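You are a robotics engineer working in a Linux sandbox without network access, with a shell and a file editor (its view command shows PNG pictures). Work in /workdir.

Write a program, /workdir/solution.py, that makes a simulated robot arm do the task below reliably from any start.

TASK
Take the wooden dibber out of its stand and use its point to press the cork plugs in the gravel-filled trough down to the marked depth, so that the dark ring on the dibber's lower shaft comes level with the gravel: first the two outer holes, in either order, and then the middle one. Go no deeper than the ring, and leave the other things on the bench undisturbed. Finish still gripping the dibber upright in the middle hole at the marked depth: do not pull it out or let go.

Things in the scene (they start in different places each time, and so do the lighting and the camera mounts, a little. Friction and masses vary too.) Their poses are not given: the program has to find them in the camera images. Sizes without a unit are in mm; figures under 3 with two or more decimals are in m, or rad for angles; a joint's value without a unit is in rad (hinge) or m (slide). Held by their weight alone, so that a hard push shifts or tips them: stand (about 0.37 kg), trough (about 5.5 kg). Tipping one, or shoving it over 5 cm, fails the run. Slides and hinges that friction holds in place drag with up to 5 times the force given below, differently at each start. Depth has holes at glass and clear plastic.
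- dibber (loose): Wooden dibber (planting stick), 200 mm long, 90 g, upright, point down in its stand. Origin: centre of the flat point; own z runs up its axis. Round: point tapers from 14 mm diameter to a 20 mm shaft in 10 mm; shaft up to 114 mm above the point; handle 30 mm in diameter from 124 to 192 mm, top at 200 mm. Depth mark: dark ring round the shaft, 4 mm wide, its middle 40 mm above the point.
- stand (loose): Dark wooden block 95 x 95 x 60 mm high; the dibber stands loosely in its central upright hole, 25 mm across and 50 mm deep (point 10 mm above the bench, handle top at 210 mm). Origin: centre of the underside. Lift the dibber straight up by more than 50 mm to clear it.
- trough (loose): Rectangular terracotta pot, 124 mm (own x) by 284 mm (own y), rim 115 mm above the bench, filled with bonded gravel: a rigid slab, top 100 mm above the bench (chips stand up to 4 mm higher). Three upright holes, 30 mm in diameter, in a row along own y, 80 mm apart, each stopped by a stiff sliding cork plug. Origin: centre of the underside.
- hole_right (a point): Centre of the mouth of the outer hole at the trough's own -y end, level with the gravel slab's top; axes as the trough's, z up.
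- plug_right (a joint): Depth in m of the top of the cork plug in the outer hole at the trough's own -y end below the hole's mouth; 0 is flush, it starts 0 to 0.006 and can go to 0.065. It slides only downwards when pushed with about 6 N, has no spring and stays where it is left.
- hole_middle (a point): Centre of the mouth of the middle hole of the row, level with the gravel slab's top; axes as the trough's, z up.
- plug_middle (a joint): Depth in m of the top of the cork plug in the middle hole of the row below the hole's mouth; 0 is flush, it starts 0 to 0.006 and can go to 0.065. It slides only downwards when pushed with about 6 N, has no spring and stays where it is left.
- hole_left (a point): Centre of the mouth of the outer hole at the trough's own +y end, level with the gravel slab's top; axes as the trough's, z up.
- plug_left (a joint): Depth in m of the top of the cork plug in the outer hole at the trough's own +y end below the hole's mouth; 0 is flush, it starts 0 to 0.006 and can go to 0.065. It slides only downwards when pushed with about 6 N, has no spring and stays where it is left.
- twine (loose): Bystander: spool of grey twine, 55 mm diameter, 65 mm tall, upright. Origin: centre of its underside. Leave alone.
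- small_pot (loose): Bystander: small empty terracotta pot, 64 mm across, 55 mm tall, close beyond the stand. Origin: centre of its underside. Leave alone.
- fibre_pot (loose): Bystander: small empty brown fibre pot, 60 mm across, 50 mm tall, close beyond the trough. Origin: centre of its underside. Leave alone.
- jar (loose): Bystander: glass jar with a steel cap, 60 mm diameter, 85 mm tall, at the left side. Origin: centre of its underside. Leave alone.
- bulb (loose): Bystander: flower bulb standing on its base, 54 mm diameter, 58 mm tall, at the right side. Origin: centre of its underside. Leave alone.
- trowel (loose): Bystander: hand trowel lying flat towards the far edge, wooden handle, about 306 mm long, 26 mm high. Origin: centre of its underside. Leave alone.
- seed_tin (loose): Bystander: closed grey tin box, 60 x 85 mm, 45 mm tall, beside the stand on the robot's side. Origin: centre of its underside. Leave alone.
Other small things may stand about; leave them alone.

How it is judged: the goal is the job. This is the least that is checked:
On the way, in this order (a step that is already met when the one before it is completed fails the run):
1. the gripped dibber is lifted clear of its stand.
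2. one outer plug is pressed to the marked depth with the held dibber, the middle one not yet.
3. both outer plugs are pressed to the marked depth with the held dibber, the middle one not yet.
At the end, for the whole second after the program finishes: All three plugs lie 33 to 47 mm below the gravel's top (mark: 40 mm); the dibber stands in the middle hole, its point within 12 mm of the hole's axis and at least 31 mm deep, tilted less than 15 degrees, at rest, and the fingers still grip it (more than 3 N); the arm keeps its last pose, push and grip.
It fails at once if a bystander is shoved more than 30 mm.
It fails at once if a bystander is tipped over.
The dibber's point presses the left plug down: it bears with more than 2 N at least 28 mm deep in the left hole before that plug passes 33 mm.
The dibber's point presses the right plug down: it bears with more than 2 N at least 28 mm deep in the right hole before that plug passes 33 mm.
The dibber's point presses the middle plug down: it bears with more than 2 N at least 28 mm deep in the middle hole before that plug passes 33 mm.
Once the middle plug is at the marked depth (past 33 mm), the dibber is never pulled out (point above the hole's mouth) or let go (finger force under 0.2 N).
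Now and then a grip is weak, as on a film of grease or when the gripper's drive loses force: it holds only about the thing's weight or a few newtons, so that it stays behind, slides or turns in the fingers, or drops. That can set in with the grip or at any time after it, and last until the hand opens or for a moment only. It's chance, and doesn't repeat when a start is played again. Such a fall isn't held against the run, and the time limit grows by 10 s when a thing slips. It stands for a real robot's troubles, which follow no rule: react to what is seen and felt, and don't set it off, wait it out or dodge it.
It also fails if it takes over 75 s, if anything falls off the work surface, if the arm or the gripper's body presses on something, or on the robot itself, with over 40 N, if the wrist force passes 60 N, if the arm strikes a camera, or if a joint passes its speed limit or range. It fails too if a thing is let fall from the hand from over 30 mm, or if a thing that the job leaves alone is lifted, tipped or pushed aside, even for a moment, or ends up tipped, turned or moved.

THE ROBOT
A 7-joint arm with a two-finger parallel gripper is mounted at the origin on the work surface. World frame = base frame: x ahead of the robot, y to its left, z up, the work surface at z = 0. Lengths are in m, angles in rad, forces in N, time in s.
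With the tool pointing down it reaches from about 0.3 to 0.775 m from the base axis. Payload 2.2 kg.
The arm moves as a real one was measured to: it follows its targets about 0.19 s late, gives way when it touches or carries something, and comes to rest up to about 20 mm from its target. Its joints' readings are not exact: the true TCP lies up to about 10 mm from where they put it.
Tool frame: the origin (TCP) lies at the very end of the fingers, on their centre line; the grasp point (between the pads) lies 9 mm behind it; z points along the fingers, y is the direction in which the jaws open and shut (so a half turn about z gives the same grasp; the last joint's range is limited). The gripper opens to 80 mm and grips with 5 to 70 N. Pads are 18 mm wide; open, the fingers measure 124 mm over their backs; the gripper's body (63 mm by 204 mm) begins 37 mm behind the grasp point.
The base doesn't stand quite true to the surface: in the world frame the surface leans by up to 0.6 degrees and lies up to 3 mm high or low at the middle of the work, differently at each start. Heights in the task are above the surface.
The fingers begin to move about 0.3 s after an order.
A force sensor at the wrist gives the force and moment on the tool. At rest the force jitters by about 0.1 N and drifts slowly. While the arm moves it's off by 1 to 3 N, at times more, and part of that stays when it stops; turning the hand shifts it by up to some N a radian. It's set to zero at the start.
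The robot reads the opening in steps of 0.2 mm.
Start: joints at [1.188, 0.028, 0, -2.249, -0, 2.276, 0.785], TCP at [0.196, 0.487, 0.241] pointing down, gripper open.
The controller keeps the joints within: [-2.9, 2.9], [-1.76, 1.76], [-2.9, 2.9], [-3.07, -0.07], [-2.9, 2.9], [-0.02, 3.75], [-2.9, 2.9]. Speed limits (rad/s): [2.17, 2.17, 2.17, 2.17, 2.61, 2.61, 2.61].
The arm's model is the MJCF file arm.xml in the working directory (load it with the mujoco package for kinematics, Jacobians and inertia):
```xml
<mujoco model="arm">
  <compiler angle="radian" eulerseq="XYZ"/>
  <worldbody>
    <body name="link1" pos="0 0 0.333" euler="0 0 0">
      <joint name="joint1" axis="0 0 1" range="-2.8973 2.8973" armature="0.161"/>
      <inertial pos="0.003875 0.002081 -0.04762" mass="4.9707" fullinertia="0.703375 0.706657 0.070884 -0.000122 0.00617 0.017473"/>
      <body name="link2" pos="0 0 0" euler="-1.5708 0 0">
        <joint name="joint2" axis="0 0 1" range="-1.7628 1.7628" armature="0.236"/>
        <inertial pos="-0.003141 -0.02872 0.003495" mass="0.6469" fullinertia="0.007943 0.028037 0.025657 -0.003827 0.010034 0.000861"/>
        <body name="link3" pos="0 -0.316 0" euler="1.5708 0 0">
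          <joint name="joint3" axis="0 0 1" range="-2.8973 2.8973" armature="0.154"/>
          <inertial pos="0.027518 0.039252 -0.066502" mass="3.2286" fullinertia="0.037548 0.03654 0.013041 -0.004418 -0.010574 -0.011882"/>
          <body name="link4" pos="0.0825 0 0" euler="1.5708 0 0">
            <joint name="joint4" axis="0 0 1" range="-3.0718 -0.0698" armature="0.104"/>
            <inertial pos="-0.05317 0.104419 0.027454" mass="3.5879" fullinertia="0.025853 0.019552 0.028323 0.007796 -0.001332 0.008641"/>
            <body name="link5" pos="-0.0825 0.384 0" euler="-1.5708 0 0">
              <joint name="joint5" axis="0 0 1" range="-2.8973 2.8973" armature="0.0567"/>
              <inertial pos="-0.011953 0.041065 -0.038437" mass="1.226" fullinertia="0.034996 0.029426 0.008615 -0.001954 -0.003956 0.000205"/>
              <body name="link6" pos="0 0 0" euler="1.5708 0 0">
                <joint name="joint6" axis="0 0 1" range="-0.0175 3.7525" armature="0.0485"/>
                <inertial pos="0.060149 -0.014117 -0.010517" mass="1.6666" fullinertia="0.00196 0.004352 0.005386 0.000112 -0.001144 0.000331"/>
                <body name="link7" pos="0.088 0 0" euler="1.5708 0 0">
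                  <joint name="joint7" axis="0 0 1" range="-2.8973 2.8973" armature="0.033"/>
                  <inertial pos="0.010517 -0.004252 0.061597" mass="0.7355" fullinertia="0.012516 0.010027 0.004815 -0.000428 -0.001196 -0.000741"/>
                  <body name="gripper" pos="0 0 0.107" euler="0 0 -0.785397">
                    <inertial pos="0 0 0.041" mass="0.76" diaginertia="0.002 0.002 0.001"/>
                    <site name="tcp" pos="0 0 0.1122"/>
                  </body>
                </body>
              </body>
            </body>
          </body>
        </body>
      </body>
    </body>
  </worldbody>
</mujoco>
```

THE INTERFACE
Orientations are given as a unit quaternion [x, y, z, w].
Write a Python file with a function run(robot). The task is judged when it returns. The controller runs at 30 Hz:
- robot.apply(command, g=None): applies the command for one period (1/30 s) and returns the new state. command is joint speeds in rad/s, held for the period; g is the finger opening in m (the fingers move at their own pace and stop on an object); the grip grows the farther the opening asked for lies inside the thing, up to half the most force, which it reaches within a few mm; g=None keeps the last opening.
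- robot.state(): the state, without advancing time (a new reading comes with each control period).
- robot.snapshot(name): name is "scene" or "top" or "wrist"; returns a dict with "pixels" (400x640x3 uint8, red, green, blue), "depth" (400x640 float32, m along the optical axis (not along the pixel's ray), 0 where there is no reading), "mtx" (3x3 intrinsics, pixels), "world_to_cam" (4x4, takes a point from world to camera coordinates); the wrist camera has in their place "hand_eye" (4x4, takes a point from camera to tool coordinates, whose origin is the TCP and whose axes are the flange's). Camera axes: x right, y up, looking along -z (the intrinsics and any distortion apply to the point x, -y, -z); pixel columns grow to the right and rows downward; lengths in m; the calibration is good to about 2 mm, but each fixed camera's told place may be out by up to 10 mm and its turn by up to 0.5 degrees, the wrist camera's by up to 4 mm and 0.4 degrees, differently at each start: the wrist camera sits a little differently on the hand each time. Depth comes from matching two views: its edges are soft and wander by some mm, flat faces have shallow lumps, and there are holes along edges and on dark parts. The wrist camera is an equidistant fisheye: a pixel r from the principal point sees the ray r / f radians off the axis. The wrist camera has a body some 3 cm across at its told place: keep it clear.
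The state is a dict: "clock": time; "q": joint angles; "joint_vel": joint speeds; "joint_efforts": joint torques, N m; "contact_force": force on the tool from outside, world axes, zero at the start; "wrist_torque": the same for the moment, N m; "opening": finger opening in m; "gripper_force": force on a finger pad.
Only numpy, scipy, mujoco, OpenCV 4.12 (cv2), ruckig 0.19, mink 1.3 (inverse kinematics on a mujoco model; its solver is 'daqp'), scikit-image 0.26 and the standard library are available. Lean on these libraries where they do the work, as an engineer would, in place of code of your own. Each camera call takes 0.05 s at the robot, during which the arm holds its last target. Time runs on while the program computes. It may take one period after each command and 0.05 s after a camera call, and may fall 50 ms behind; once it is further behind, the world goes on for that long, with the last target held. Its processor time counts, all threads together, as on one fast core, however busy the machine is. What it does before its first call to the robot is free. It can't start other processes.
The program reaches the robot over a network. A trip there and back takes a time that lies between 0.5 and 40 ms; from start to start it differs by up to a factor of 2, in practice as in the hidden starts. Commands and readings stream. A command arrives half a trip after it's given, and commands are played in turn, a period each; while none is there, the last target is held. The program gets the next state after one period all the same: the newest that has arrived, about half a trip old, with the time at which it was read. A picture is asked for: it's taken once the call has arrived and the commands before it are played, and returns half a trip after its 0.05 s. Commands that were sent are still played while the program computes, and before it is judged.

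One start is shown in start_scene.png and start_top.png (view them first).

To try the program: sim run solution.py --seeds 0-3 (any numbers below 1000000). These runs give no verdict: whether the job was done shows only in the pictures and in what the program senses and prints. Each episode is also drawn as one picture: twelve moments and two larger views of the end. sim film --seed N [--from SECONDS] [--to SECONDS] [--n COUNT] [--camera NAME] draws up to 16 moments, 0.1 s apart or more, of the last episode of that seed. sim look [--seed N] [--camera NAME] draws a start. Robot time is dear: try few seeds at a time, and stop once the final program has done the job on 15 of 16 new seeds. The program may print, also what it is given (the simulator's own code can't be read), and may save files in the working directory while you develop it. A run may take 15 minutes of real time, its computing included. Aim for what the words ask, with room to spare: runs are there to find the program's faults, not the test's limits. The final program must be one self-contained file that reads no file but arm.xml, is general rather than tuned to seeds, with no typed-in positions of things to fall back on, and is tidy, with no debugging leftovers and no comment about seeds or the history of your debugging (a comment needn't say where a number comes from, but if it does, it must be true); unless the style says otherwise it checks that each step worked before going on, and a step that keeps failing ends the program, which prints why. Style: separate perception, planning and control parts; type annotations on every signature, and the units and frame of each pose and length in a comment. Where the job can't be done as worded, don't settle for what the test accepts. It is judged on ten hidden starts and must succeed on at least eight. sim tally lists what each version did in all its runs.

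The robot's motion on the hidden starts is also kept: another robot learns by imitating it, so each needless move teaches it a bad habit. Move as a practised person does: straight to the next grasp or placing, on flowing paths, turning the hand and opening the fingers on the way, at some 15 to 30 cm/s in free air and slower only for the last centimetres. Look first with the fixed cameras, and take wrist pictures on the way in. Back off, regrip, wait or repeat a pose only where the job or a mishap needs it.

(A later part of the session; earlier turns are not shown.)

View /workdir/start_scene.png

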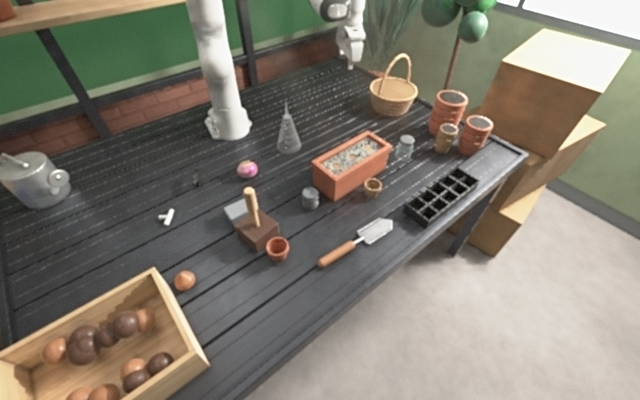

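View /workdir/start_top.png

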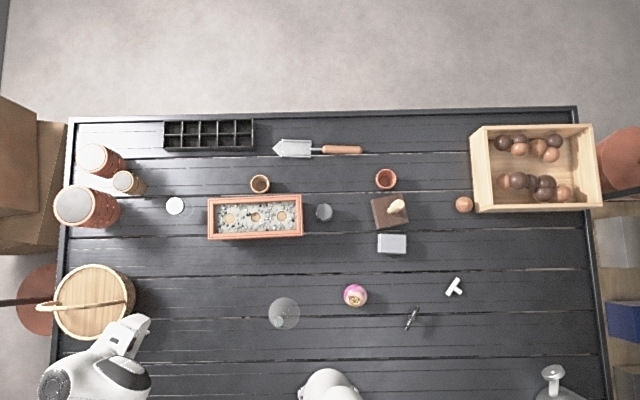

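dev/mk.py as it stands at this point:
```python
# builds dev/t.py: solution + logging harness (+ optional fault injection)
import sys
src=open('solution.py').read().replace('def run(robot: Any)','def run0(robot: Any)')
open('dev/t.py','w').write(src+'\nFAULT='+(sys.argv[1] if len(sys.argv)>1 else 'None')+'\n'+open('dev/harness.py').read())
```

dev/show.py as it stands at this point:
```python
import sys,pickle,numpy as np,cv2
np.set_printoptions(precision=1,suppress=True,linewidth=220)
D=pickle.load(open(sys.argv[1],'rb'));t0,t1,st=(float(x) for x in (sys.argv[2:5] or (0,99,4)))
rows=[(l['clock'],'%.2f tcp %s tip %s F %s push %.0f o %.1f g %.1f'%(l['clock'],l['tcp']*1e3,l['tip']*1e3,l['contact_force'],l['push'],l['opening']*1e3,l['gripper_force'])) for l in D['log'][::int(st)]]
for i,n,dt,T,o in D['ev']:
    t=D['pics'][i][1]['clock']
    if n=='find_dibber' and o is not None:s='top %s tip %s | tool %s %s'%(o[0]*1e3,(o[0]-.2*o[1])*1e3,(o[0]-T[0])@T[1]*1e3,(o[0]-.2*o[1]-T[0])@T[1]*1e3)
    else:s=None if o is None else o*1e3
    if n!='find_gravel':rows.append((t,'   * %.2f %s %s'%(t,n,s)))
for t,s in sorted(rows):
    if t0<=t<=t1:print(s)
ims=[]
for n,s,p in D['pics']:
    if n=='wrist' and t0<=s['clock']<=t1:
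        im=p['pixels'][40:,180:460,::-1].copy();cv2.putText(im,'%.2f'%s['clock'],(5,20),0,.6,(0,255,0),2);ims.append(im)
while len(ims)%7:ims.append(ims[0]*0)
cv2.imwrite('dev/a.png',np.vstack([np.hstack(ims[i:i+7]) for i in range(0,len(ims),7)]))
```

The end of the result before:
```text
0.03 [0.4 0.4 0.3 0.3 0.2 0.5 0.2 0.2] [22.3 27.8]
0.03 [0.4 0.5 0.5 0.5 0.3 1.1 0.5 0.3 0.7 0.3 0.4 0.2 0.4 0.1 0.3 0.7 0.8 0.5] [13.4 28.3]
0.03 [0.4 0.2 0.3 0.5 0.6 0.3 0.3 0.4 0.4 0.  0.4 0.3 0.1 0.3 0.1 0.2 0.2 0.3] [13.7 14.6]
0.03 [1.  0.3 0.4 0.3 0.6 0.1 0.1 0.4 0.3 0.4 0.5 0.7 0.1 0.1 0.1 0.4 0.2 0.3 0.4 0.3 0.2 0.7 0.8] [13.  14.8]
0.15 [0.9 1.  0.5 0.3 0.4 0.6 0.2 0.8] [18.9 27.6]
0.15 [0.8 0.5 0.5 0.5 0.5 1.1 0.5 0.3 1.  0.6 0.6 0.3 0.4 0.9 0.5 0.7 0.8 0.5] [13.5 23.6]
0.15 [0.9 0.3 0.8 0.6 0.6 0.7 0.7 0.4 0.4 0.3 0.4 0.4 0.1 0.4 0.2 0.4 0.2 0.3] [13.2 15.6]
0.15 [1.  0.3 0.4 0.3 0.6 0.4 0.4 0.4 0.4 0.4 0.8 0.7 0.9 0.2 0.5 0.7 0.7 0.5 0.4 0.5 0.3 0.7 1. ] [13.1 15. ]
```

```bash
cd /workdir; mkdir -p dev/old; mv dev/r_* dev/old; python dev/mk.py; sim run dev/t.py --seeds 6,8,9,10,11,12 | grep -v drawn
```

```text
seed 6: ran (19.18 s, 0.17 s of it while the program computed)
  peaks (forces smoothed over 0.04 s; joint_speed as a share of its limit): {'wrist_N': 11.8, 'joint_speed': 0.25}
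  printed:
    9.5 s: left plug pressed 39.8 mm deep
    13.6 s: right plug pressed 39.7 mm deep
    17.5 s: middle plug pressed 39.1 mm deep
    Done.
    end force [-0.5 -1.3  2.1] grip 34.9 open 0.029232
    /workdir/dev/r_6327013273.pkl
seed 8: ran (18.54 s, 0.12 s of it while the program computed)
  peaks (forces smoothed over 0.04 s; joint_speed as a share of its limit): {'wrist_N': 12.02, 'joint_speed': 0.25}
  printed:
    9.0 s: left plug pressed 40.4 mm deep
    12.8 s: right plug pressed 40.3 mm deep
    16.8 s: middle plug pressed 39.8 mm deep
    Done.
    end force [-0.4  1.1  2.2] grip 35.0 open 0.029232
    /workdir/dev/r_6344796511.pkl
seed 9: ran (20.07 s, 0.12 s of it while the program computed)
  peaks (forces smoothed over 0.04 s; joint_speed as a share of its limit): {'wrist_N': 11.69, 'joint_speed': 0.35}
  printed:
    10.9 s: right plug pressed 39.7 mm deep
    15.0 s: left plug pressed 39.1 mm deep
    18.4 s: middle plug pressed 39.4 mm deep
    Done.
    end force [-1.2 -0.   1.7] grip 34.9 open 0.029232
    /workdir/dev/r_6348875403.pkl
seed 10: ran (20.43 s, 0.05 s of it while the program computed)
  peaks (forces smoothed over 0.04 s; joint_speed as a share of its limit): {'wrist_N': 12.02, 'joint_speed': 0.25}
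  printed:
    4.0 s: the grip has lost its force
    11.0 s: left plug pressed 39.3 mm deep
    15.0 s: right plug pressed 39.9 mm deep
    18.8 s: middle plug pressed 39.8 mm deep
    Done.
    end force [-0.3 -0.3  1.8] grip 34.9 open 0.029232
    /workdir/dev/r_6347868216.pkl
seed 11: ran (18.35 s, 0.06 s of it while the program computed)
  peaks (forces smoothed over 0.04 s; joint_speed as a share of its limit): {'wrist_N': 11.69, 'joint_speed': 0.25}
  printed:
    9.1 s: left plug pressed 40.1 mm deep
    12.8 s: right plug pressed 39.3 mm deep
    16.7 s: middle plug pressed 39.4 mm deep
    Done.
    end force [-0.5  0.5  2.1] grip 34.9 open 0.029232
    /workdir/dev/r_6392067773.pkl
seed 12: ran (18.92 s)
  peaks (forces smoothed over 0.04 s; joint_speed as a share of its limit): {'wrist_N': 11.77, 'joint_speed': 0.31}
  printed:
    10.1 s: right plug pressed 39.3 mm deep
    13.8 s: left plug pressed 39.4 mm deep
    17.3 s: middle plug pressed 39.4 mm deep
    Done.
    end force [-0.7 -0.7  1.6] grip 35.0 open 0.029232
    /workdir/dev/r_6393270941.pkl
6 run
```

```bash
cd /workdir; python dev/show.py dev/r_6347868216.pkl 3.4 7 2; python dev/show.py dev/r_6344796511.pkl 6 19 3; ls -t pics | head -6
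python - <<'E'
import pickle,glob,cv2,numpy as np
ims=[]
for f in sorted(glob.glob('dev/r_*')):
    D=pickle.load(open(f,'rb'));ims.append(cv2.resize(D['pics'][-1][2]['pixels'][140:230,270:360,::-1],None,fx=3.5,fy=3.5,interpolation=cv2.INTER_CUBIC))
cv2.imwrite('dev/b.png',np.hstack(ims))
E
```

View /workdir/dev/b.png

```text
3.44 tcp [561.1 197.  179.2] tip [563.6 196.   17.2] F [0.2 0.4 0.2] push 0 o 60.1 g 0.0
3.51 tcp [561.1 197.  179.2] tip [563.6 196.1  17.2] F [0.1 0.3 0.2] push 0 o 56.6 g 0.0
3.58 tcp [561.1 197.  179.2] tip [563.6 196.1  17.2] F [0.2 0.4 0.2] push 0 o 50.8 g 0.0
3.64 tcp [561.1 197.  179.2] tip [563.6 196.1  17.2] F [0.2 0.4 0.2] push 0 o 44.3 g 0.0
3.71 tcp [561.1 197.  179.2] tip [563.6 196.1  17.2] F [0.2 0.4 0.3] push 0 o 37.8 g 0.0
3.77 tcp [561.1 197.  179.2] tip [563.6 196.1  17.2] F [0.1 0.3 0.4] push 0 o 31.1 g 0.0
   * 3.87 find_dibber top [559.5 199.6 217.2] tip [563.  199.1  17.3] | tool [ -0.1  -2.6 -38.1] [  0.4  -3.  161.9]
3.90 tcp [561.1 197.  179.2] tip [563.  199.1  17.3] F [0.3 0.2 0.2] push 0 o 29.2 g 35.0
3.97 tcp [561.1 197.  179.2] tip [563.  199.1  17.3] F [0.1 0.3 0.5] push 0 o 29.2 g 26.2
4.03 tcp [561.1 197.  179.2] tip [563.  199.1  17.3] F [ 0.   0.4 -0.7] push 0 o 29.8 g 6.9
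4.10 tcp [561.3 197.1 179.5] tip [563.3 199.2  17.6] F [ 0.2  0.9 -1.6] push 0 o 29.8 g 6.2
4.17 tcp [562.2 197.4 181.3] tip [564.7 199.7  19.4] F [ 0.2  0.6 -0.7] push 0 o 29.6 g 6.2
4.23 tcp [563.  197.8 185.3] tip [565.9 200.2  23.4] F [-0.1  0.8 -0.9] push 0 o 29.6 g 6.2
4.30 tcp [563.4 197.9 190.4] tip [566.3 200.3  28.5] F [-0.4  0.8  0.4] push 0 o 29.6 g 6.2
4.37 tcp [563.6 198.  195.3] tip [566.5 200.4  33.4] F [ 0.   0.1 -0.3] push 0 o 29.6 g 6.2
4.43 tcp [563.6 198.1 198.3] tip [566.6 200.5  36.4] F [ 0.1 -0.3  0.4] push 0 o 29.6 g 6.2
4.50 tcp [563.5 198.1 198.7] tip [566.5 200.5  36.8] F [-0.3 -0.2  1. ] push 0 o 29.6 g 6.2
4.57 tcp [562.7 197.8 197.2] tip [565.3 200.   35.3] F [-0.3 -0.6  1.1] push 0 o 29.6 g 6.2
4.63 tcp [561.8 197.5 194.3] tip [563.9 199.6  32.4] F [-0.1 -0.3  0.6] push 0 o 29.6 g 6.2
4.70 tcp [561.5 197.4 190.8] tip [563.5 199.5  28.9] F [-0.3 -0.5 -0.4] push 0 o 29.6 g 6.2
4.77 tcp [561.2 197.3 188.1] tip [563.3 199.5  26.1] F [-0.4  0.3 -0.3] push 0 o 29.6 g 6.2
   * 4.85 find_dibber top [559.4 199.7 217.4] tip [563.1 199.2  17.5] | tool [ -0.3  -2.5 -30.6] [  0.2  -2.9 169.4]
   * 4.91 find_dibber top [559.3 199.7 217.3] tip [563.3 199.   17.3] | tool [ -0.4  -2.5 -30.7] [  0.4  -2.6 169.3]
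4.94 tcp [561.  197.3 186.6] tip [563.  199.1  17.2] F [-0.1  0.2  0.5] push 0 o 29.6 g 6.2
5.01 tcp [560.9 197.3 186.4] tip [562.9 199.1  17. ] F [-0.2  0.1  0.5] push 0 o 29.6 g 6.2
5.08 tcp [560.9 197.2 186.2] tip [562.8 199.1  16.8] F [-0.1  0.1  0.4] push 0 o 29.6 g 6.2
5.14 tcp [560.9 197.2 186. ] tip [562.7 199.   16.6] F [-0.6 -0.1  0.4] push 0 o 29.6 g 6.2
5.21 tcp [560.8 197.3 185.7] tip [562.5 199.   16.3] F [-0.4  0.3  0.3] push 0 o 29.6 g 6.2
5.28 tcp [560.7 197.3 185.4] tip [562.4 199.1  16. ] F [-0.1  0.1 -0.1] push 0 o 33.1 g 0.0
5.34 tcp [560.6 197.5 184.9] tip [562.2 199.2  15.5] F [ 0.4 -0.2  0.1] push 0 o 38.8 g 0.0
5.41 tcp [560.7 198.4 184.1] tip [562.6 200.3  14.7] F [ 0.6  0.5 -0.2] push 0 o 42.6 g 0.0
5.47 tcp [560.2 199.8 182.1] tip [562.7 201.9  12.7] F [ 0.   0.2 -0.2] push 0 o 43.6 g 0.0
5.54 tcp [559.7 200.7 179.6] tip [562.2 202.9  10.2] F [-0.1  0.4 -0.8] push 0 o 40.6 g 0.0
5.61 tcp [559.6 200.9 178. ] tip [562.1 203.    8.6] F [-0.4  0.2 -0.3] push 0 o 34.7 g 0.0
5.67 tcp [559.5 200.9 177.9] tip [562.  203.    8.5] F [-0.3  0.4  0.6] push 0 o 29.2 g 34.8
   * 5.72 find_dibber top [558.6 204.2 217.4] tip [563.  200.4  17.5] | tool [  1.   -3.1 -39.5] [  0.4  -0.1 160.4]
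5.79 tcp [559.5 200.9 177.9] tip [563.  200.4  17.5] F [-0.5  0.3  0.2] push 0 o 29.2 g 34.8
5.86 tcp [559.5 200.9 177.9] tip [563.  200.4  17.5] F [-0.3  0.3 -0.2] push 0 o 29.2 g 34.8
5.92 tcp [559.6 200.9 178. ] tip [563.1 200.5  17.7] F [-0.2  0.2 -1.2] push 0 o 29.2 g 34.9
5.99 tcp [559.8 201.  179. ] tip [563.6 200.6  18.6] F [-0.5  0.8 -1.6] push 0 o 29.2 g 34.9
6.06 tcp [560.1 201.1 182.2] tip [564.2 200.8  21.8] F [-0.6  0.3 -1.6] push 0 o 29.2 g 34.9
6.12 tcp [560.3 201.1 188.6] tip [564.5 200.9  28.2] F [-0.8 -0.4 -2.9] push 0 o 29.2 g 34.9
   * 6.18 find_dibber top [559.3 204.6 233.9] tip [564.9 200.5  34. ] | tool [  0.8  -3.3 -39.5] [  0.6   0.3 160.4]
6.25 tcp [560.8 201.1 208.5] tip [565.1 200.5  48.2] F [ 1.  -0.6 -0.7] push 0 o 29.2 g 34.9
6.32 tcp [560.9 201.1 220.4] tip [565.6 200.5  60.1] F [ 1.1 -0.3 -2. ] push 0 o 29.2 g 34.9
6.38 tcp [560.7 200.9 230.6] tip [565.6 200.5  70.3] F [ 0.1 -0.2 -1.3] push 0 o 29.2 g 34.9
6.45 tcp [560.4 200.8 239.8] tip [565.2 200.2  79.4] F [-0.2 -0.2 -0.2] push 0 o 29.2 g 34.9
6.52 tcp [560.1 200.7 248.7] tip [564.7 200.1  88.3] F [ 0.4  0.1 -1.5] push 0 o 29.2 g 34.9
6.58 tcp [560.1 200.7 258.1] tip [564.4 200.1  97.7] F [-0.6  0.9 -1.9] push 0 o 29.2 g 34.9
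6.65 tcp [560.2 200.7 268.2] tip [564.3 200.1 107.9] F [-0.2  0.6 -2.4] push 0 o 29.2 g 34.9
6.72 tcp [560.7 200.3 279. ] tip [564.5 200.  118.6] F [ 0.   0.8 -0.1] push 0 o 29.2 g 34.9
6.78 tcp [562.3 198.5 290. ] tip [565.8 198.5 129.6] F [-0.3  0.8  0.3] push 0 o 29.2 g 34.9
6.85 tcp [564.9 194.1 299.8] tip [568.5 194.4 139.4] F [-0.3  1.5  1.1] push 0 o 29.2 g 34.9
6.92 tcp [567.8 186.4 307.1] tip [571.6 186.8 146.7] F [0.5 1.2 0.6] push 0 o 29.2 g 34.9
6.98 tcp [570.5 176.  311.3] tip [574.5 176.4 150.9] F [ 0.4  1.7 -0.5] push 0 o 29.2 g 34.9
6.09 tcp [554.9  -5.3 313.5] tip [555.8  -4.2 152.6] F [-1.3  0.4 -0.8] push 0 o 29.2 g 35.0
6.19 tcp [551.  -30.6 313.6] tip [551.9 -29.4 152.7] F [-0.5  2.6 -0.2] push 0 o 29.2 g 35.0
6.29 tcp [547.7 -56.  313.7] tip [548.5 -54.6 152.8] F [ 0.3  0.7 -1.2] push 0 o 29.2 g 35.0
   * 6.36 find_dibber top [546.2 -66.3 352.8] tip [546.9 -67.5 152.8] | tool [ -0.3  -1.7 -39.1] [ -0.2  -2.2 160.9]
   * 6.36 find_plug [ 527.8 -123.9  109.2]
6.46 tcp [542.5 -93.6 313.7] tip [543.1 -92.8 152.8] F [-0.2  0.1 -0.8] push 0 o 29.2 g 35.0
6.56 tcp [ 540.2 -105.8  313.7] tip [ 540.9 -105.   152.8] F [ 0.7  0.7 -1.3] push 0 o 29.2 g 35.0
6.66 tcp [ 537.1 -111.4  313.5] tip [ 537.8 -111.   152.5] F [-0.   1.5 -0.6] push 0 o 29.2 g 35.0
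6.76 tcp [ 531.3 -115.4  312.7] tip [ 532.5 -116.2  151.8] F [-0.1  2.2  0. ] push 0 o 29.2 g 35.0
   * 6.85 find_dibber top [ 527.3 -114.9  349.1] tip [ 528.4 -118.7  149.1] | tool [ -0.2  -1.6 -39.1] [ -0.4  -2.5 160.9]
   * 6.85 find_plug [ 527.8 -121.9  108. ]
6.92 tcp [ 524.4 -118.4  304.1] tip [ 525.8 -120.4  143.2] F [-0.5  1.7 -0.7] push 0 o 29.2 g 35.0
7.02 tcp [ 522.6 -118.1  296.3] tip [ 523.8 -120.1  135.5] F [-0.2  1.9 -1.3] push 0 o 29.2 g 35.0
7.12 tcp [ 522.5 -118.1  291.3] tip [ 523.6 -120.   130.4] F [-0.2  2.1 -1.4] push 0 o 29.2 g 35.0
7.22 tcp [ 523.  -118.2  289.8] tip [ 524.1 -120.1  129. ] F [-0.8  1.6 -0.8] push 0 o 29.2 g 35.0
7.32 tcp [ 523.1 -118.8  289. ] tip [ 524.3 -120.7  128.1] F [-0.   1.1 -1.1] push 0 o 29.2 g 35.0
7.42 tcp [ 524.5 -119.1  285.9] tip [ 525.8 -121.   125. ] F [-0.8  1.3 -0.9] push 0 o 29.2 g 35.0
7.52 tcp [ 525.7 -119.2  280.3] tip [ 527.4 -121.2  119.4] F [0.3 1.6 0.1] push 0 o 29.2 g 35.0
7.62 tcp [ 525.9 -119.3  273.9] tip [ 527.7 -121.4  113. ] F [-0.2  1.4 -1.1] push 0 o 29.2 g 35.0
7.72 tcp [ 525.8 -119.3  267.8] tip [ 527.6 -121.5  106.9] F [-1.1  2.   4.4] push 0 o 29.2 g 35.0
7.82 tcp [ 527.1 -119.6  266.1] tip [ 529.9 -122.   105.2] F [-0.9  1.2  5.9] push 4 o 29.2 g 35.0
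7.92 tcp [ 527.2 -119.6  265.2] tip [ 530.3 -122.1  104.4] F [-0.9  0.6  6.4] push 6 o 29.2 g 35.0
8.02 tcp [ 526.4 -119.3  260.9] tip [ 529.5 -121.8  100.1] F [-0.9  1.7  6.6] push 7 o 29.2 g 35.0
8.12 tcp [ 525.8 -119.1  255.4] tip [ 528.7 -121.5   94.6] F [-1.4  1.6  6.6] push 6 o 29.2 g 35.0
   * 8.18 find_dibber top [ 525.7 -116.2  291.9] tip [ 527.5 -121.5   91.9] | tool [ -0.1  -1.7 -39.2] [ -1.3  -2.  160.8]
8.28 tcp [ 526.  -119.   246.1] tip [ 527.5 -121.5   85.3] F [-0.3  1.4  5.7] push 6 o 29.2 g 35.0
8.38 tcp [ 526.4 -119.1  241.3] tip [ 527.6 -121.5   80.5] F [-0.6  1.4  5.5] push 6 o 29.2 g 35.0
8.48 tcp [ 526.7 -119.2  237.3] tip [ 527.9 -121.6   76.5] F [-0.7  1.5  5.1] push 6 o 29.2 g 35.0
8.58 tcp [ 526.8 -119.1  234.4] tip [ 528.  -121.5   73.7] F [-0.7  1.2  5.7] push 5 o 29.2 g 35.0
8.68 tcp [ 526.7 -119.2  233.1] tip [ 527.9 -121.5   72.4] F [-0.3  1.5  5.6] push 6 o 29.2 g 35.0
8.78 tcp [ 526.5 -119.1  232. ] tip [ 527.8 -121.4   71.3] F [-0.6  1.9  5.9] push 6 o 29.2 g 35.0
8.88 tcp [ 526.4 -119.1  230.3] tip [ 527.7 -121.5   69.6] F [0.2 1.9 5.7] push 3 o 29.2 g 35.0
   * 9.01 find_dibber top [ 526.5 -116.5  267.5] tip [ 527.8 -121.1   67.5] | tool [ -0.1  -1.5 -39.2] [ -1.4  -2.4 160.8]
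9.04 tcp [ 526.7 -119.1  228.1] tip [ 528.1 -121.2   67.3] F [-0.2  1.7  3.8] push 1 o 29.2 g 35.0
9.14 tcp [ 526.7 -119.1  228.2] tip [ 528.1 -121.1   67.3] F [-0.2  1.4  0.3] push 0 o 29.2 g 35.0
9.24 tcp [ 526.9 -119.2  229.1] tip [ 528.5 -121.2   68.3] F [-0.6  1.9 -2.2] push 0 o 29.2 g 35.0
9.34 tcp [ 526.7 -119.3  235.5] tip [ 528.1 -121.4   74.6] F [-0.1  1.6 -2.6] push 0 o 29.2 g 35.0
   * 9.43 find_dibber top [ 526.8 -116.6  284.7] tip [ 528.2 -122.5   84.8] | tool [ -0.2  -1.8 -39.1] [ -0.7  -1.7 160.9]
9.50 tcp [ 526.8 -119.8  260. ] tip [ 528.2 -122.9   99.1] F [-1.3  3.4 -0.2] push 0 o 29.2 g 35.0
9.60 tcp [ 526.9 -120.1  275.6] tip [ 528.8 -123.5  114.7] F [-0.   2.1  0.8] push 0 o 29.2 g 35.0
9.70 tcp [ 526.4 -120.1  285.4] tip [ 528.4 -123.6  124.5] F [-0.8  1.2  0. ] push 0 o 29.2 g 35.0
9.80 tcp [ 526.3 -120.7  289. ] tip [ 528.1 -124.1  128.1] F [-0.3  2.   0.1] push 0 o 29.2 g 35.0
9.90 tcp [ 527.7 -124.2  288.1] tip [ 529.  -127.2  127.2] F [ 0.1  2.3 -0.9] push 0 o 29.2 g 35.0
10.00 tcp [ 531.1 -133.9  286.1] tip [ 532.  -136.5  125.2] F [-0.   2.  -1.4] push 0 o 29.2 g 35.0
10.10 tcp [ 534.6 -150.4  285.1] tip [ 535.5 -152.6  124.2] F [-0.2  2.4 -1.2] push 0 o 29.2 g 35.0
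10.20 tcp [ 538.1 -172.6  285.1] tip [ 538.8 -174.9  124.1] F [ 0.2  2.  -1.1] push 0 o 29.2 g 35.0
10.30 tcp [ 541.5 -198.3  285.3] tip [ 542.2 -200.6  124.4] F [0.2 2.8 0.4] push 0 o 29.2 g 35.0
   * 10.43 find_dibber top [ 545.4 -223.3  324.6] tip [ 546.7 -228.2  124.6] | tool [ -0.3  -1.6 -39. ] [ -0.2  -2.2 161. ]
   * 10.43 find_plug [ 562.5 -278.8  109.8]
10.46 tcp [ 547.1 -237.9  285.8] tip [ 548.5 -240.1  124.8] F [-0.4  1.1 -1.6] push 0 o 29.2 g 35.0
10.56 tcp [ 550.6 -257.1  285.8] tip [ 552.2 -259.3  124.8] F [-0.7  0.4 -0.9] push 0 o 29.2 g 35.0
10.66 tcp [ 554.  -267.9  285.5] tip [ 555.6 -270.2  124.5] F [-0.4  1.6 -0.3] push 0 o 29.2 g 35.0
   * 10.78 find_dibber top [ 558.4 -270.9  324.5] tip [ 559.5 -276.   124.6] | tool [ -0.2  -1.6 -39.1] [ -0.5  -2.  160.9]
   * 10.78 find_plug [ 561.5 -278.8  108.5]
10.82 tcp [ 560.2 -274.8  284.6] tip [ 561.5 -277.2  123.8] F [ 0.1  1.3 -0.7] push 0 o 29.2 g 35.0
10.92 tcp [ 562.  -275.1  281.3] tip [ 562.7 -277.4  120.4] F [-0.3  1.3 -1.2] push 0 o 29.2 g 35.0
11.02 tcp [ 561.9 -275.2  278.5] tip [ 561.9 -277.7  117.6] F [-0.3  2.  -0.4] push 0 o 29.2 g 35.0
11.12 tcp [ 561.6 -275.4  275.6] tip [ 562.  -278.5  114.7] F [-0.1  1.3 -0.8] push 0 o 29.2 g 35.0
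11.22 tcp [ 560.8 -274.9  271.4] tip [ 561.5 -278.1  110.5] F [-0.6  2.  -1. ] push 0 o 29.2 g 35.0
11.32 tcp [ 560.3 -274.5  266.3] tip [ 561.1 -277.7  105.4] F [-1.7  2.3  8.1] push 0 o 29.2 g 35.0
11.42 tcp [ 561.5 -275.   264.1] tip [ 563.1 -278.6  103.2] F [-0.7  2.1  6. ] push 4 o 29.2 g 35.0
11.52 tcp [ 561.9 -275.2  263.7] tip [ 564.  -279.   102.9] F [-0.5  2.1 10.8] push 8 o 29.2 g 35.0
11.62 tcp [ 562.3 -275.3  263.3] tip [ 564.8 -279.3  102.5] F [-0.5  2.2 11.3] push 11 o 29.2 g 35.0
11.72 tcp [ 561.6 -275.   261.3] tip [ 563.9 -278.8  100.4] F [-1.   2.1 11.8] push 11 o 29.2 g 35.0
11.82 tcp [ 561.2 -274.8  257.5] tip [ 563.1 -278.4   96.6] F [-0.7  1.1 12.4] push 12 o 29.2 g 35.0
   * 11.92 find_dibber top [ 561.8 -272.   291.9] tip [ 560.7 -277.1   92. ] | tool [  0.2  -1.7 -39.1] [ -3.2  -2.2 160.8]
11.98 tcp [ 561.7 -274.9  247.8] tip [ 560.8 -277.1   87. ] F [ 0.2  2.1 11.8] push 12 o 29.2 g 35.0
12.08 tcp [ 562.  -275.1  242.5] tip [ 560.7 -277.1   81.6] F [ 0.1  2.  11. ] push 11 o 29.2 g 35.0
12.18 tcp [ 562.3 -275.3  238.1] tip [ 561.  -277.2   77.2] F [-0.7  1.9 11.2] push 11 o 29.2 g 35.0
12.28 tcp [ 562.4 -275.3  235.1] tip [ 561.1 -277.2   74.2] F [-0.5  1.8 11.3] push 11 o 29.2 g 35.0
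12.38 tcp [ 562.2 -275.1  234.1] tip [ 561.  -277.1   73.2] F [-0.2  1.5 11.4] push 11 o 29.2 g 35.0
12.48 tcp [ 562.  -275.1  233.2] tip [ 560.9 -277.1   72.4] F [-0.1  1.8 11.7] push 11 o 29.2 g 35.0
12.58 tcp [ 561.7 -275.   232. ] tip [ 560.5 -277.    71.1] F [-0.6  1.5 11.3] push 11 o 29.2 g 35.0
12.68 tcp [ 561.6 -274.9  229.8] tip [ 560.4 -276.9   69. ] F [-0.8  1.9 10.7] push 4 o 29.2 g 35.0
   * 12.78 find_dibber top [ 562.2 -272.2  267.7] tip [ 561.3 -277.3   67.8] | tool [  0.1  -1.7 -39.2] [ -2.6  -2.2 160.8]
12.84 tcp [ 562.  -275.1  228.7] tip [ 561.7 -277.5   67.9] F [-0.3  2.   5.4] push 1 o 29.2 g 35.0
12.94 tcp [ 562.1 -275.1  228.9] tip [ 561.8 -277.5   68.1] F [ 0.1  1.8 -1.2] push 0 o 29.2 g 35.0
13.04 tcp [ 562.2 -275.4  230.5] tip [ 561.9 -277.8   69.7] F [ 0.   1.  -3.4] push 0 o 29.2 g 35.0
13.14 tcp [ 561.9 -275.8  239. ] tip [ 561.1 -278.1   78.1] F [ 1.   1.8 -2.2] push 0 o 29.2 g 35.0
   * 13.20 find_dibber top [ 562.  -273.3  284.2] tip [ 563.  -278.8   84.3] | tool [ -0.2  -1.5 -39.2] [ -0.5  -2.5 160.8]
13.30 tcp [ 561.9 -276.5  265.2] tip [ 562.9 -279.4  104.4] F [0.7 3.1 0.7] push 0 o 29.2 g 35.0
13.40 tcp [ 561.7 -276.6  279.4] tip [ 563.1 -279.8  118.6] F [-1.   1.6 -0.2] push 0 o 29.2 g 35.0
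13.50 tcp [ 561.3 -276.5  287.4] tip [ 562.6 -279.7  126.6] F [ 0.1  1.1 -0.1] push 0 o 29.2 g 35.0
13.60 tcp [ 561.  -276.3  289.5] tip [ 562.4 -279.5  128.7] F [ 0.3  0.4 -0.4] push 0 o 29.2 g 35.0
13.70 tcp [ 559.8 -272.6  288.3] tip [ 560.6 -275.5  127.4] F [ 0.   0.4 -1.4] push 0 o 29.2 g 35.0
13.80 tcp [ 557.3 -261.7  286.7] tip [ 557.9 -264.4  125.9] F [ 1.   1.5 -0.8] push 0 o 29.2 g 35.0
   * 13.86 find_dibber top [ 556.4 -252.1  325.5] tip [ 556.7 -258.   125.6] | tool [ -0.2  -1.7 -39.1] [ -0.5  -2.2 160.9]
   * 13.86 find_plug [ 542.7 -200.9  106.7]
13.96 tcp [ 551.8 -233.7  286.6] tip [ 552.6 -236.7  125.7] F [-0.7  2.3 -0.9] push 0 o 29.2 g 35.0
14.06 tcp [ 547.9 -218.6  287.7] tip [ 548.8 -221.6  126.8] F [-1.   2.7 -1.2] push 0 o 29.2 g 35.0
14.16 tcp [ 544.7 -207.9  288.4] tip [ 545.6 -210.8  127.5] F [-0.9  1.6 -1.1] push 0 o 29.2 g 35.0
   * 14.25 find_dibber top [ 542.9 -199.8  327.1] tip [ 543.3 -205.7  127.2] | tool [ -0.1  -1.6 -39. ] [ -0.7  -2.  161. ]
   * 14.25 find_plug [ 544.7 -199.9  107.9]
14.32 tcp [ 540.5 -199.7  286.1] tip [ 541.2 -202.7  125.1] F [ 0.5  1.9 -0.3] push 0 o 29.2 g 35.0
14.42 tcp [ 538.3 -199.1  281.1] tip [ 538.8 -202.   120.1] F [-0.5  1.5 -1.6] push 0 o 29.2 g 35.0
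14.52 tcp [ 537.6 -198.8  277.2] tip [ 537.7 -201.6  116.2] F [ 0.1  1.5 -1.3] push 0 o 29.2 g 35.0
14.62 tcp [ 538.4 -198.9  275.4] tip [ 538.4 -201.7  114.4] F [ 0.1  1.7 -1.5] push 0 o 29.2 g 35.0
14.72 tcp [ 539.5 -198.7  276.2] tip [ 539.9 -201.6  115.2] F [ 0.1  1.5 -0.9] push 0 o 29.2 g 35.0
14.82 tcp [ 540.3 -199.   277.2] tip [ 541.  -201.9  116.1] F [-0.   1.4 -1.2] push 0 o 29.2 g 35.0
14.92 tcp [ 540.9 -198.9  277.5] tip [ 541.8 -202.   116.5] F [-0.2  1.3 -1. ] push 0 o 29.2 g 35.0
15.02 tcp [ 541.5 -198.7  277.6] tip [ 542.4 -201.7  116.6] F [-0.4  1.3 -0.9] push 0 o 29.2 g 35.0
15.12 tcp [ 541.8 -198.4  277.3] tip [ 542.7 -201.4  116.3] F [-0.3  1.6 -0.8] push 0 o 29.2 g 35.0
15.22 tcp [ 542.6 -198.4  275.3] tip [ 543.5 -201.4  114.3] F [-0.2  1.8 -0.9] push 0 o 29.2 g 35.0
15.32 tcp [ 543.9 -198.7  270.6] tip [ 545.1 -201.8  109.6] F [-0.1  1.9 -1.2] push 0 o 29.2 g 35.0
15.42 tcp [ 544.4 -198.8  264.9] tip [ 545.8 -201.9  103.8] F [ 0.3  1.7 -1.2] push 0 o 29.2 g 35.0
15.52 tcp [ 545.7 -199.2  262.2] tip [ 548.  -202.5  101.2] F [-1.   1.9  5.5] push 4 o 29.2 g 35.0
15.62 tcp [ 546.1 -199.3  261.9] tip [ 548.9 -202.8  100.9] F [-1.   1.8 11. ] push 7 o 29.2 g 35.0
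15.72 tcp [ 546.6 -199.4  261.4] tip [ 550.  -203.1  100.5] F [-0.6  1.5 11.5] push 11 o 29.2 g 35.0
15.82 tcp [ 545.6 -199.   259.3] tip [ 548.9 -202.7   98.3] F [-0.9  1.  11.8] push 11 o 29.2 g 35.0
15.92 tcp [ 544.4 -198.6  255.9] tip [ 547.3 -202.1   95. ] F [-0.   1.2 12.2] push 12 o 29.2 g 35.0
   * 16.02 find_dibber top [ 544.  -195.5  291.3] tip [ 546.  -201.4   91.4] | tool [ -0.1  -1.6 -39.3] [ -1.6  -2.1 160.7]
16.08 tcp [ 544.2 -198.4  247.5] tip [ 545.9 -201.2   86.8] F [-0.4  0.5 10.8] push 12 o 29.2 g 35.0
16.18 tcp [ 544.3 -198.3  242.4] tip [ 545.7 -201.1   81.7] F [-0.5  1.2 11.3] push 11 o 29.2 g 35.0
16.28 tcp [ 544.6 -198.4  238.2] tip [ 546.  -201.1   77.5] F [-0.7  1.  10.9] push 12 o 29.2 g 35.0
16.38 tcp [ 544.7 -198.4  235.1] tip [ 546.  -201.    74.4] F [-0.4  1.  11.1] push 11 o 29.2 g 35.0
16.48 tcp [ 544.5 -198.2  233.4] tip [ 545.8 -200.9   72.6] F [-0.8  1.5 10.9] push 11 o 29.2 g 35.0
16.58 tcp [ 544.3 -198.1  232.1] tip [ 545.6 -200.8   71.4] F [-0.8  0.6 11.3] push 11 o 29.2 g 35.0
16.68 tcp [ 544.1 -198.1  230.7] tip [ 545.5 -200.7   70. ] F [-0.5  0.8 11.4] push 8 o 29.2 g 35.0
16.78 tcp [ 544.  -198.   228.9] tip [ 545.4 -200.6   68.2] F [-0.7  1.3 10.6] push 3 o 29.2 g 35.0
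   * 16.84 find_dibber top [ 544.1 -195.2  267.7] tip [ 546.2 -200.9   67.8] | tool [ -0.1  -1.7 -39.2] [ -1.   -2.  160.8]
16.94 tcp [ 544.3 -198.1  228.8] tip [ 546.5 -201.    68. ] F [-0.5  0.9  4.5] push 1 o 29.2 g 35.0
17.04 tcp [ 544.3 -198.1  228.9] tip [ 546.5 -201.    68.2] F [-0.6  1.   1.8] push 0 o 29.2 g 35.0
17.14 tcp [ 544.2 -198.1  228.9] tip [ 546.2 -200.9   68.2] F [-0.4  1.1  2.3] push 0 o 29.2 g 35.0
film_20_12.png
film_20_11.png
film_20_10.png
film_20_9.png
film_20_8.png
film_20_6.png
```

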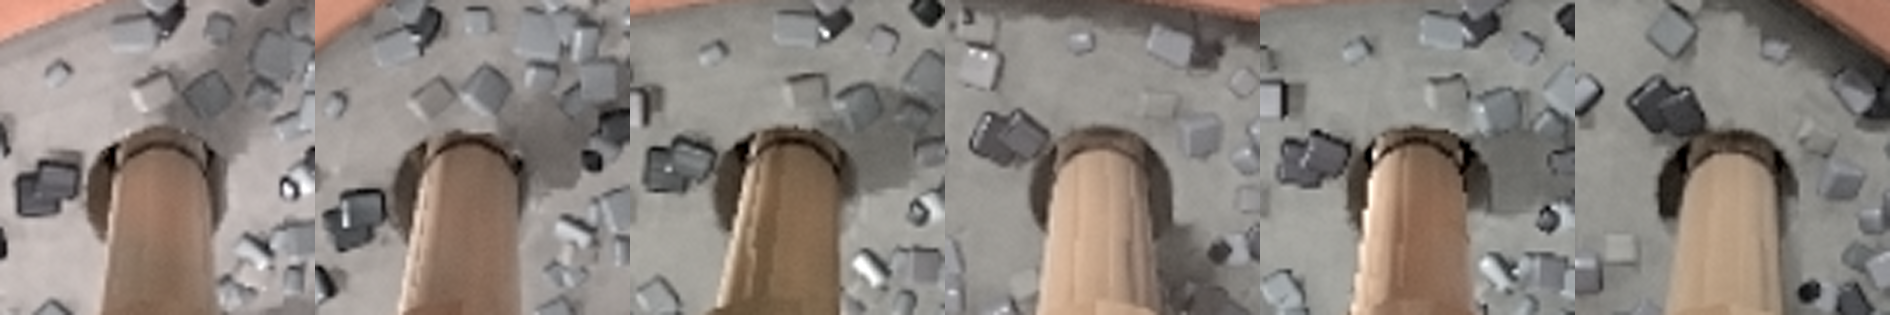

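```bash
cd /workdir; cat > dev/trk.py <<'E'
import sys,pickle,numpy as np
np.set_printoptions(precision=1,suppress=True,linewidth=220)
D=pickle.load(open(sys.argv[1],'rb'));t0,t1=map(float,sys.argv[2:4])
for l in D['log']:
    if t0<l['clock']<t1:print('%.2f'%l['clock'],l['ref']*1e3,l['tcp']*1e3,np.round(l['cmd']*100).astype(int),np.round(l['bias']*10))
E
python dev/trk.py dev/r_6344796511.pkl 13.2 15.4
cat > dev/stall.py <<'E'
import sys,pickle,numpy as np
for f in sys.argv[1:]:
    D=pickle.load(open(f,'rb'));L=D['log'];t=np.array([l['clock'] for l in L]);p=np.array([l['tcp'] for l in L]);F=np.array([l['contact_force'][2] for l in L]);tip=np.array([l['tip'] for l in L])
    v=np.linalg.norm(np.gradient(p,t,axis=0),axis=1);slow=(v<.015)&(F<3);out=[];i=0
    while i<len(t):
        j=i
        while j<len(t)-1 and slow[j]:j+=1
        if t[j]-t[i]>.12:out.append('%.1f+%.2f(z%d)'%(t[i],t[j]-t[i],tip[i,2]*1e3))
        i=j+1
    c=np.array([l['cmd'] for l in L]);print(f[-14:],'vmax %.2f cmdmax %.2f'%(np.percentile(v,99),abs(c).max()),*out)
E
python dev/stall.py dev/r_*
```

```text
13.23 [ 560.9 -275.6  -32.7   -3.  -351.1  268.2] [ 561.9 -276.3  253.4] [ -1  -4   0  20   8 -27 -11] [ -7. -14.  -7.   6.  -1.  -0.   2.]
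13.27 [ 560.9 -275.6  -32.7   -3.  -351.1  272.8] [ 561.9 -276.4  259.4] [ -1  -2   0  17   5 -22  -8] [ -7. -14.  -7.   6.  -1.  -0.   2.]
13.30 [ 560.9 -275.6  -32.7   -3.  -351.1  277. ] [ 561.9 -276.5  265.2] [  0   1   0  12   2 -15  -4] [ -7. -14.  -7.   6.  -1.  -0.   2.]
13.33 [ 560.9 -275.6  -32.7   -3.  -351.1  280.6] [ 562.  -276.6  270.6] [ 0  3  0  7  1 -7 -2] [ -7. -14.  -6.   6.  -1.  -0.   2.]
13.37 [ 560.9 -275.6  -32.7   -3.  -351.1  283.5] [ 561.9 -276.6  275.3] [ 1  0  0  0  1 -3 -1] [ -7. -13.  -6.   5.  -1.  -0.   2.]
13.40 [ 560.9 -275.4  -32.7   -3.  -351.1  285.7] [ 561.7 -276.6  279.4] [  6  -9  -1 -12  -1   3   3] [ -7. -13.  -6.   5.  -1.  -0.   2.]
13.43 [ 560.8 -275.1  -32.7   -3.  -351.1  287.3] [ 561.6 -276.6  282.8] [ 13 -20  -3 -33  -4  15  15] [ -6. -12.  -6.   4.  -1.  -1.   1.]
13.47 [ 560.6 -274.4  -32.7   -3.  -351.1  288.3] [ 561.4 -276.5  285.5] [ 15 -37  -2 -59  -7  29  30] [ -6. -12.  -6.   4.  -1.  -1.   1.]
13.50 [ 560.4 -273.3  -32.7   -3.  -351.2  288.8] [ 561.3 -276.5  287.4] [ 18 -43   0 -65 -10  38  47] [ -6. -11.  -6.   3.  -1.  -1.   1.]
13.53 [ 560.  -271.6  -32.8   -3.1 -351.2  289. ] [ 561.2 -276.5  288.7] [ 19 -48   0 -75  -8  60  41] [ -6. -11.  -6.   3.  -1.  -1.   1.]
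13.57 [ 559.4 -269.3  -32.8   -3.1 -351.3  289. ] [ 561.  -276.4  289.3] [ 22 -50   0 -71  -7  46  35] [ -6. -11.  -6.   3.  -1.  -1.   1.]
13.60 [ 558.7 -266.3  -32.8   -3.1 -351.4  289. ] [ 561.  -276.3  289.5] [ 22 -48   0 -62  -4  31  30] [ -5. -11.  -5.   3.  -0.  -1.   1.]
13.63 [ 557.8 -262.6  -32.9   -3.2 -351.6  289. ] [ 561.  -275.8  289.4] [ 24 -43   0 -58  -4  24  29] [ -5. -11.  -5.   2.  -0.  -1.   1.]
13.67 [ 556.9 -258.4  -32.9   -3.2 -351.7  289. ] [ 560.6 -274.6  288.9] [ 23 -36   0 -52  -2  19  27] [ -5. -11.  -5.   2.  -0.  -1.   1.]
13.70 [ 555.7 -253.7  -33.    -3.3 -351.9  289. ] [ 559.8 -272.6  288.3] [ 22 -32   0 -46  -2  15  26] [ -4. -11.  -4.   2.  -0.  -1.   1.]
13.73 [ 554.6 -248.6  -33.    -3.3 -352.1  289. ] [ 559.  -269.8  287.6] [ 22 -29   0 -42  -2  13  26] [ -4. -11.  -4.   2.  -0.  -1.   1.]
13.77 [ 553.3 -243.3  -33.1   -3.4 -352.3  289. ] [ 558.2 -266.1  287.1] [ 22 -27   0 -38  -2  10  25] [ -4. -11.  -4.   2.  -0.  -1.   1.]
13.80 [ 552.  -237.9  -33.1   -3.4 -352.4  289. ] [ 557.3 -261.7  286.7] [ 22 -24   0 -34  -2   8  25] [ -3. -11.  -3.   2.   0.  -1.   1.]
13.89 [ 550.8 -232.4  -33.1   -3.6 -352.6  289. ] [ 554.4 -246.1  286.4] [ 20 -20   0 -28   0   7  22] [ -3. -12.  -3.   2.   0.  -1.   1.]
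13.93 [ 549.6 -227.   -33.    -3.8 -352.7  289. ] [ 553.1 -239.8  286.4] [ 19  -9   0 -15   5   3  18] [ -3. -12.  -3.   2.   0.  -2.   1.]
13.96 [ 548.6 -221.9  -32.9   -4.  -352.8  289. ] [ 551.8 -233.7  286.6] [18  0  0 -3  3 -2 18] [ -3. -12.  -3.   2.   0.  -2.   1.]
13.99 [ 547.8 -217.   -32.8   -4.2 -352.9  289. ] [ 550.5 -228.   286.9] [ 13 -10  -1 -12   4   1  13] [ -3. -12.  -4.   2.  -0.  -1.   1.]
14.03 [ 546.9 -212.6  -32.7   -4.4 -353.   289. ] [ 549.2 -223.1  287.4] [  8 -16  -1 -18   4   4   8] [ -4. -12.  -4.   2.  -0.  -1.   1.]
14.06 [ 546.1 -208.7  -32.6   -4.7 -353.1  289. ] [ 547.9 -218.6  287.7] [  4  -8  -1 -12   4   3   4] [ -4. -12.  -4.   3.  -0.  -1.   1.]
14.09 [ 545.3 -205.4  -32.5   -4.9 -353.2  288.8] [ 546.7 -214.6  288.1] [ 0  3 -1 -8  4  7  0] [ -4. -12.  -4.   3.  -0.  -1.   1.]
14.12 [ 544.4 -202.8  -32.4   -5.1 -353.3  288.3] [ 545.6 -211.1  288.3] [ -1   9   0 -10   2  14  -1] [ -5. -12.  -5.   3.  -0.  -1.   1.]
14.16 [ 543.6 -200.9  -32.3   -5.3 -353.4  287.4] [ 544.7 -207.9  288.4] [ -2  12   0 -12   1  20  -2] [ -5. -12.  -5.   4.  -0.  -1.   1.]
14.19 [ 542.8 -199.5  -32.2   -5.5 -353.5  286.1] [ 543.7 -205.2  288.5] [ -2   8   0 -11   0  18  -2] [ -5. -12.  -5.   4.  -0.  -1.   1.]
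14.28 [ 542.1 -198.7  -32.    -5.8 -353.6  284.6] [ 541.3 -200.4  287.3] [  0  21   0   8   4  10 -10] [ -5. -12.  -5.   4.  -0.  -1.   1.]
14.32 [ 541.6 -198.2  -31.8   -6.1 -353.6  282.9] [ 540.5 -199.7  286.1] [  0  38  -1  28   9   2 -26] [ -5. -12.  -4.   4.  -0.  -1.   1.]
14.35 [ 541.5 -198.   -31.5   -6.4 -353.6  281.2] [ 539.7 -199.4  284.5] [  0  38   1  40   7  -9 -27] [ -4. -12.  -4.   5.  -0.  -1.   1.]
14.38 [ 541.6 -198.   -31.3   -6.7 -353.7  279.8] [ 539.  -199.2  282.8] [  1  26   1  42   6 -19 -16] [ -4. -12.  -4.   5.  -0.  -1.   1.]
14.42 [ 541.9 -198.   -31.    -7.  -353.7  278.6] [ 538.3 -199.1  281.1] [  4   3   1  22   4 -15  -4] [ -4. -13.  -4.   6.  -0.  -0.   1.]
14.45 [ 542.3 -197.9  -30.8   -7.3 -353.7  278. ] [ 537.7 -198.9  279.6] [  5 -12   1   7   4 -12   5] [ -3. -13.  -4.   7.  -0.  -0.   1.]
14.48 [ 542.6 -197.7  -30.6   -7.6 -353.8  277.7] [ 537.5 -198.8  278.3] [ 6 -6  1  3  3 -5 12] [ -3. -13.  -3.   7.  -0.   0.   1.]
14.52 [ 542.9 -197.4  -30.3   -7.9 -353.8  277.6] [ 537.6 -198.8  277.2] [ 1  7  0  8  5 -3  7] [ -3. -13.  -3.   8.  -0.   0.   1.]
14.55 [ 543.2 -197.2  -30.1   -8.2 -353.8  277.6] [ 537.8 -198.9  276.3] [-4  4 -1  0  6  2 -4] [ -2. -14.  -3.   9.  -0.   1.   1.]
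14.58 [ 543.2 -197.1  -29.9   -8.5 -353.9  277.6] [ 538.1 -199.   275.7] [ -6   1  -1  -4   5   4 -13] [ -2. -14.  -2.   9.   0.   1.   1.]
14.62 [ 543.2 -197.1  -29.9   -8.5 -353.9  277.6] [ 538.4 -198.9  275.4] [ 2  7  1  8 -3 -6  2] [ -1. -14.  -2.  10.   0.   1.   1.]
14.65 [ 543.2 -197.1  -29.9   -8.5 -353.9  277.6] [ 538.8 -198.8  275.5] [ 3  4  0  5 -1 -2  4] [ -1. -14.  -1.  11.   0.   2.   1.]
14.68 [ 543.2 -197.1  -29.9   -8.5 -353.9  277.6] [ 539.2 -198.8  275.9] [1 2 0 2 0 1 2] [ -0. -15.  -1.  11.   0.   2.   1.]
14.72 [ 543.2 -197.1  -29.9   -8.5 -353.9  277.6] [ 539.5 -198.7  276.2] [1 1 0 1 0 1 1] [ -0. -15.  -1.  12.   1.   2.   1.]
14.75 [ 543.2 -197.1  -29.9   -8.5 -353.9  277.6] [ 539.8 -198.8  276.6] [1 1 0 1 0 1 1] [  0. -15.  -0.  12.   1.   2.   1.]
14.78 [ 543.2 -197.1  -29.9   -8.5 -353.9  277.6] [ 540.1 -198.9  276.9] [1 1 0 1 1 1 0] [  1. -15.   0.  13.   1.   2.   0.]
14.82 [ 543.2 -197.1  -29.9   -8.5 -353.9  277.6] [ 540.3 -199.   277.2] [1 1 0 1 1 1 0] [  1. -15.   1.  13.   1.   3.   0.]
14.85 [ 543.2 -197.1  -29.9   -8.5 -353.9  277.6] [ 540.5 -199.   277.3] [0 1 0 1 1 1 0] [  2. -15.   1.  13.   1.   3.   0.]
14.88 [ 543.2 -197.1  -29.9   -8.5 -353.9  277.6] [ 540.7 -199.   277.5] [0 1 0 1 1 0 0] [  2. -15.   1.  13.   1.   3.   0.]
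14.92 [ 543.2 -197.1  -29.9   -8.5 -353.9  277.6] [ 540.9 -198.9  277.5] [0 0 0 1 1 0 0] [  2. -15.   2.  14.   1.   3.   0.]
14.95 [ 543.2 -197.1  -29.9   -8.5 -353.9  277.6] [ 541.1 -198.9  277.6] [ 0  2  0 -1  0  3  0] [  3. -15.   2.  14.   2.   3.   0.]
14.98 [ 543.2 -197.1  -29.9   -8.5 -353.9  277.4] [ 541.3 -198.8  277.6] [ 0  5  1 -8  0 13  1] [  3. -15.   2.  14.   2.   3.   0.]
15.02 [ 543.2 -197.1  -29.9   -8.5 -353.9  276.9] [ 541.5 -198.7  277.6] [ -1   5   1 -19   0  24   1] [  3. -15.   3.  14.   2.   3.   0.]
15.05 [ 543.2 -197.1  -29.9   -8.5 -353.9  276. ] [ 541.6 -198.6  277.6] [ -1   3   1 -30  -1  34   2] [  4. -15.   3.  14.   2.   3.   0.]
15.08 [ 543.2 -197.1  -29.9   -8.5 -353.9  274.7] [ 541.7 -198.5  277.5] [ -2   1   2 -24   0  28   3] [  4. -15.   3.  14.   2.   4.   0.]
15.12 [ 543.2 -197.1  -29.9   -8.5 -353.9  273.2] [ 541.8 -198.4  277.3] [ -2  -2   2 -17   0  19   2] [  4. -15.   3.  14.   2.   4.   0.]
15.15 [ 543.2 -197.1  -29.9   -8.5 -353.9  271.5] [ 541.9 -198.3  276.9] [ -2  -3   2 -12   0  14   2] [  4. -15.   4.  14.   2.   4.   0.]
15.18 [ 543.2 -197.1  -29.9   -8.5 -353.9  269.8] [ 542.2 -198.3  276.3] [-1 -1  1 -9  0 11  2] [  5. -15.   4.  14.   2.   4.   0.]
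15.22 [ 543.2 -197.1  -29.9   -8.5 -353.9  268.2] [ 542.6 -198.4  275.3] [-1  4  1 -8  0 13  2] [  5. -15.   4.  14.   3.   4.   0.]
15.25 [ 543.2 -197.1  -29.9   -8.5 -353.9  266.5] [ 543.1 -198.5  274. ] [ 0  5  1 -7  0 13  3] [  5. -15.   4.  14.   3.   4.   0.]
15.28 [ 543.2 -197.1  -29.9   -8.5 -353.9  264.8] [ 543.5 -198.7  272.4] [ 0  6  1 -7 -1 13  3] [  5. -15.   4.  14.   3.   4.   0.]
15.32 [ 543.2 -197.1  -29.9   -8.5 -353.9  263.2] [ 543.9 -198.7  270.6] [ 0  6  1 -7 -2 13  4] [  5. -15.   5.  14.   3.   4.   0.]
15.35 [ 543.2 -197.1  -29.9   -8.5 -353.9  261.5] [ 544.1 -198.8  268.7] [ 0  6  1 -6 -3 12  4] [  6. -15.   5.  14.   3.   4.   0.]
15.38 [ 543.2 -197.1  -29.9   -8.5 -353.9  259.8] [ 544.3 -198.8  266.8] [ 0  6  1 -6 -3 12  4] [  6. -15.   5.  13.   3.   4.   0.]
6327013273.pkl vmax 0.28 cmdmax 1.02 0.1+0.23(z77) 3.5+0.76(z22) 7.3+0.20(z135) 11.5+0.27(z122) 15.4+0.13(z118) 15.6+0.30(z120) 17.6+0.20(z72)
6344796511.pkl vmax 0.28 cmdmax 1.02 0.1+0.23(z77) 3.5+0.76(z16) 7.2+0.13(z129) 14.7+0.43(z115) 17.0+0.20(z68)
6347868216.pkl vmax 0.28 cmdmax 1.03 0.1+0.23(z77) 3.4+0.72(z17) 4.9+0.43(z17) 5.6+0.35(z8) 13.0+0.30(z115) 16.9+0.27(z114) 18.9+0.20(z65)
6348875403.pkl vmax 0.28 cmdmax 1.04 0.1+0.23(z77) 4.9+0.79(z18) 8.9+0.13(z122) 13.2+0.13(z115) 18.5+0.20(z66)
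6392067773.pkl vmax 0.28 cmdmax 1.02 0.1+0.23(z77) 3.2+0.79(z11) 14.8+0.17(z110) 16.8+0.20(z63)
6393270941.pkl vmax 0.28 cmdmax 1.03 0.1+0.23(z77) 4.5+0.76(z20) 17.4+0.20(z70)
```

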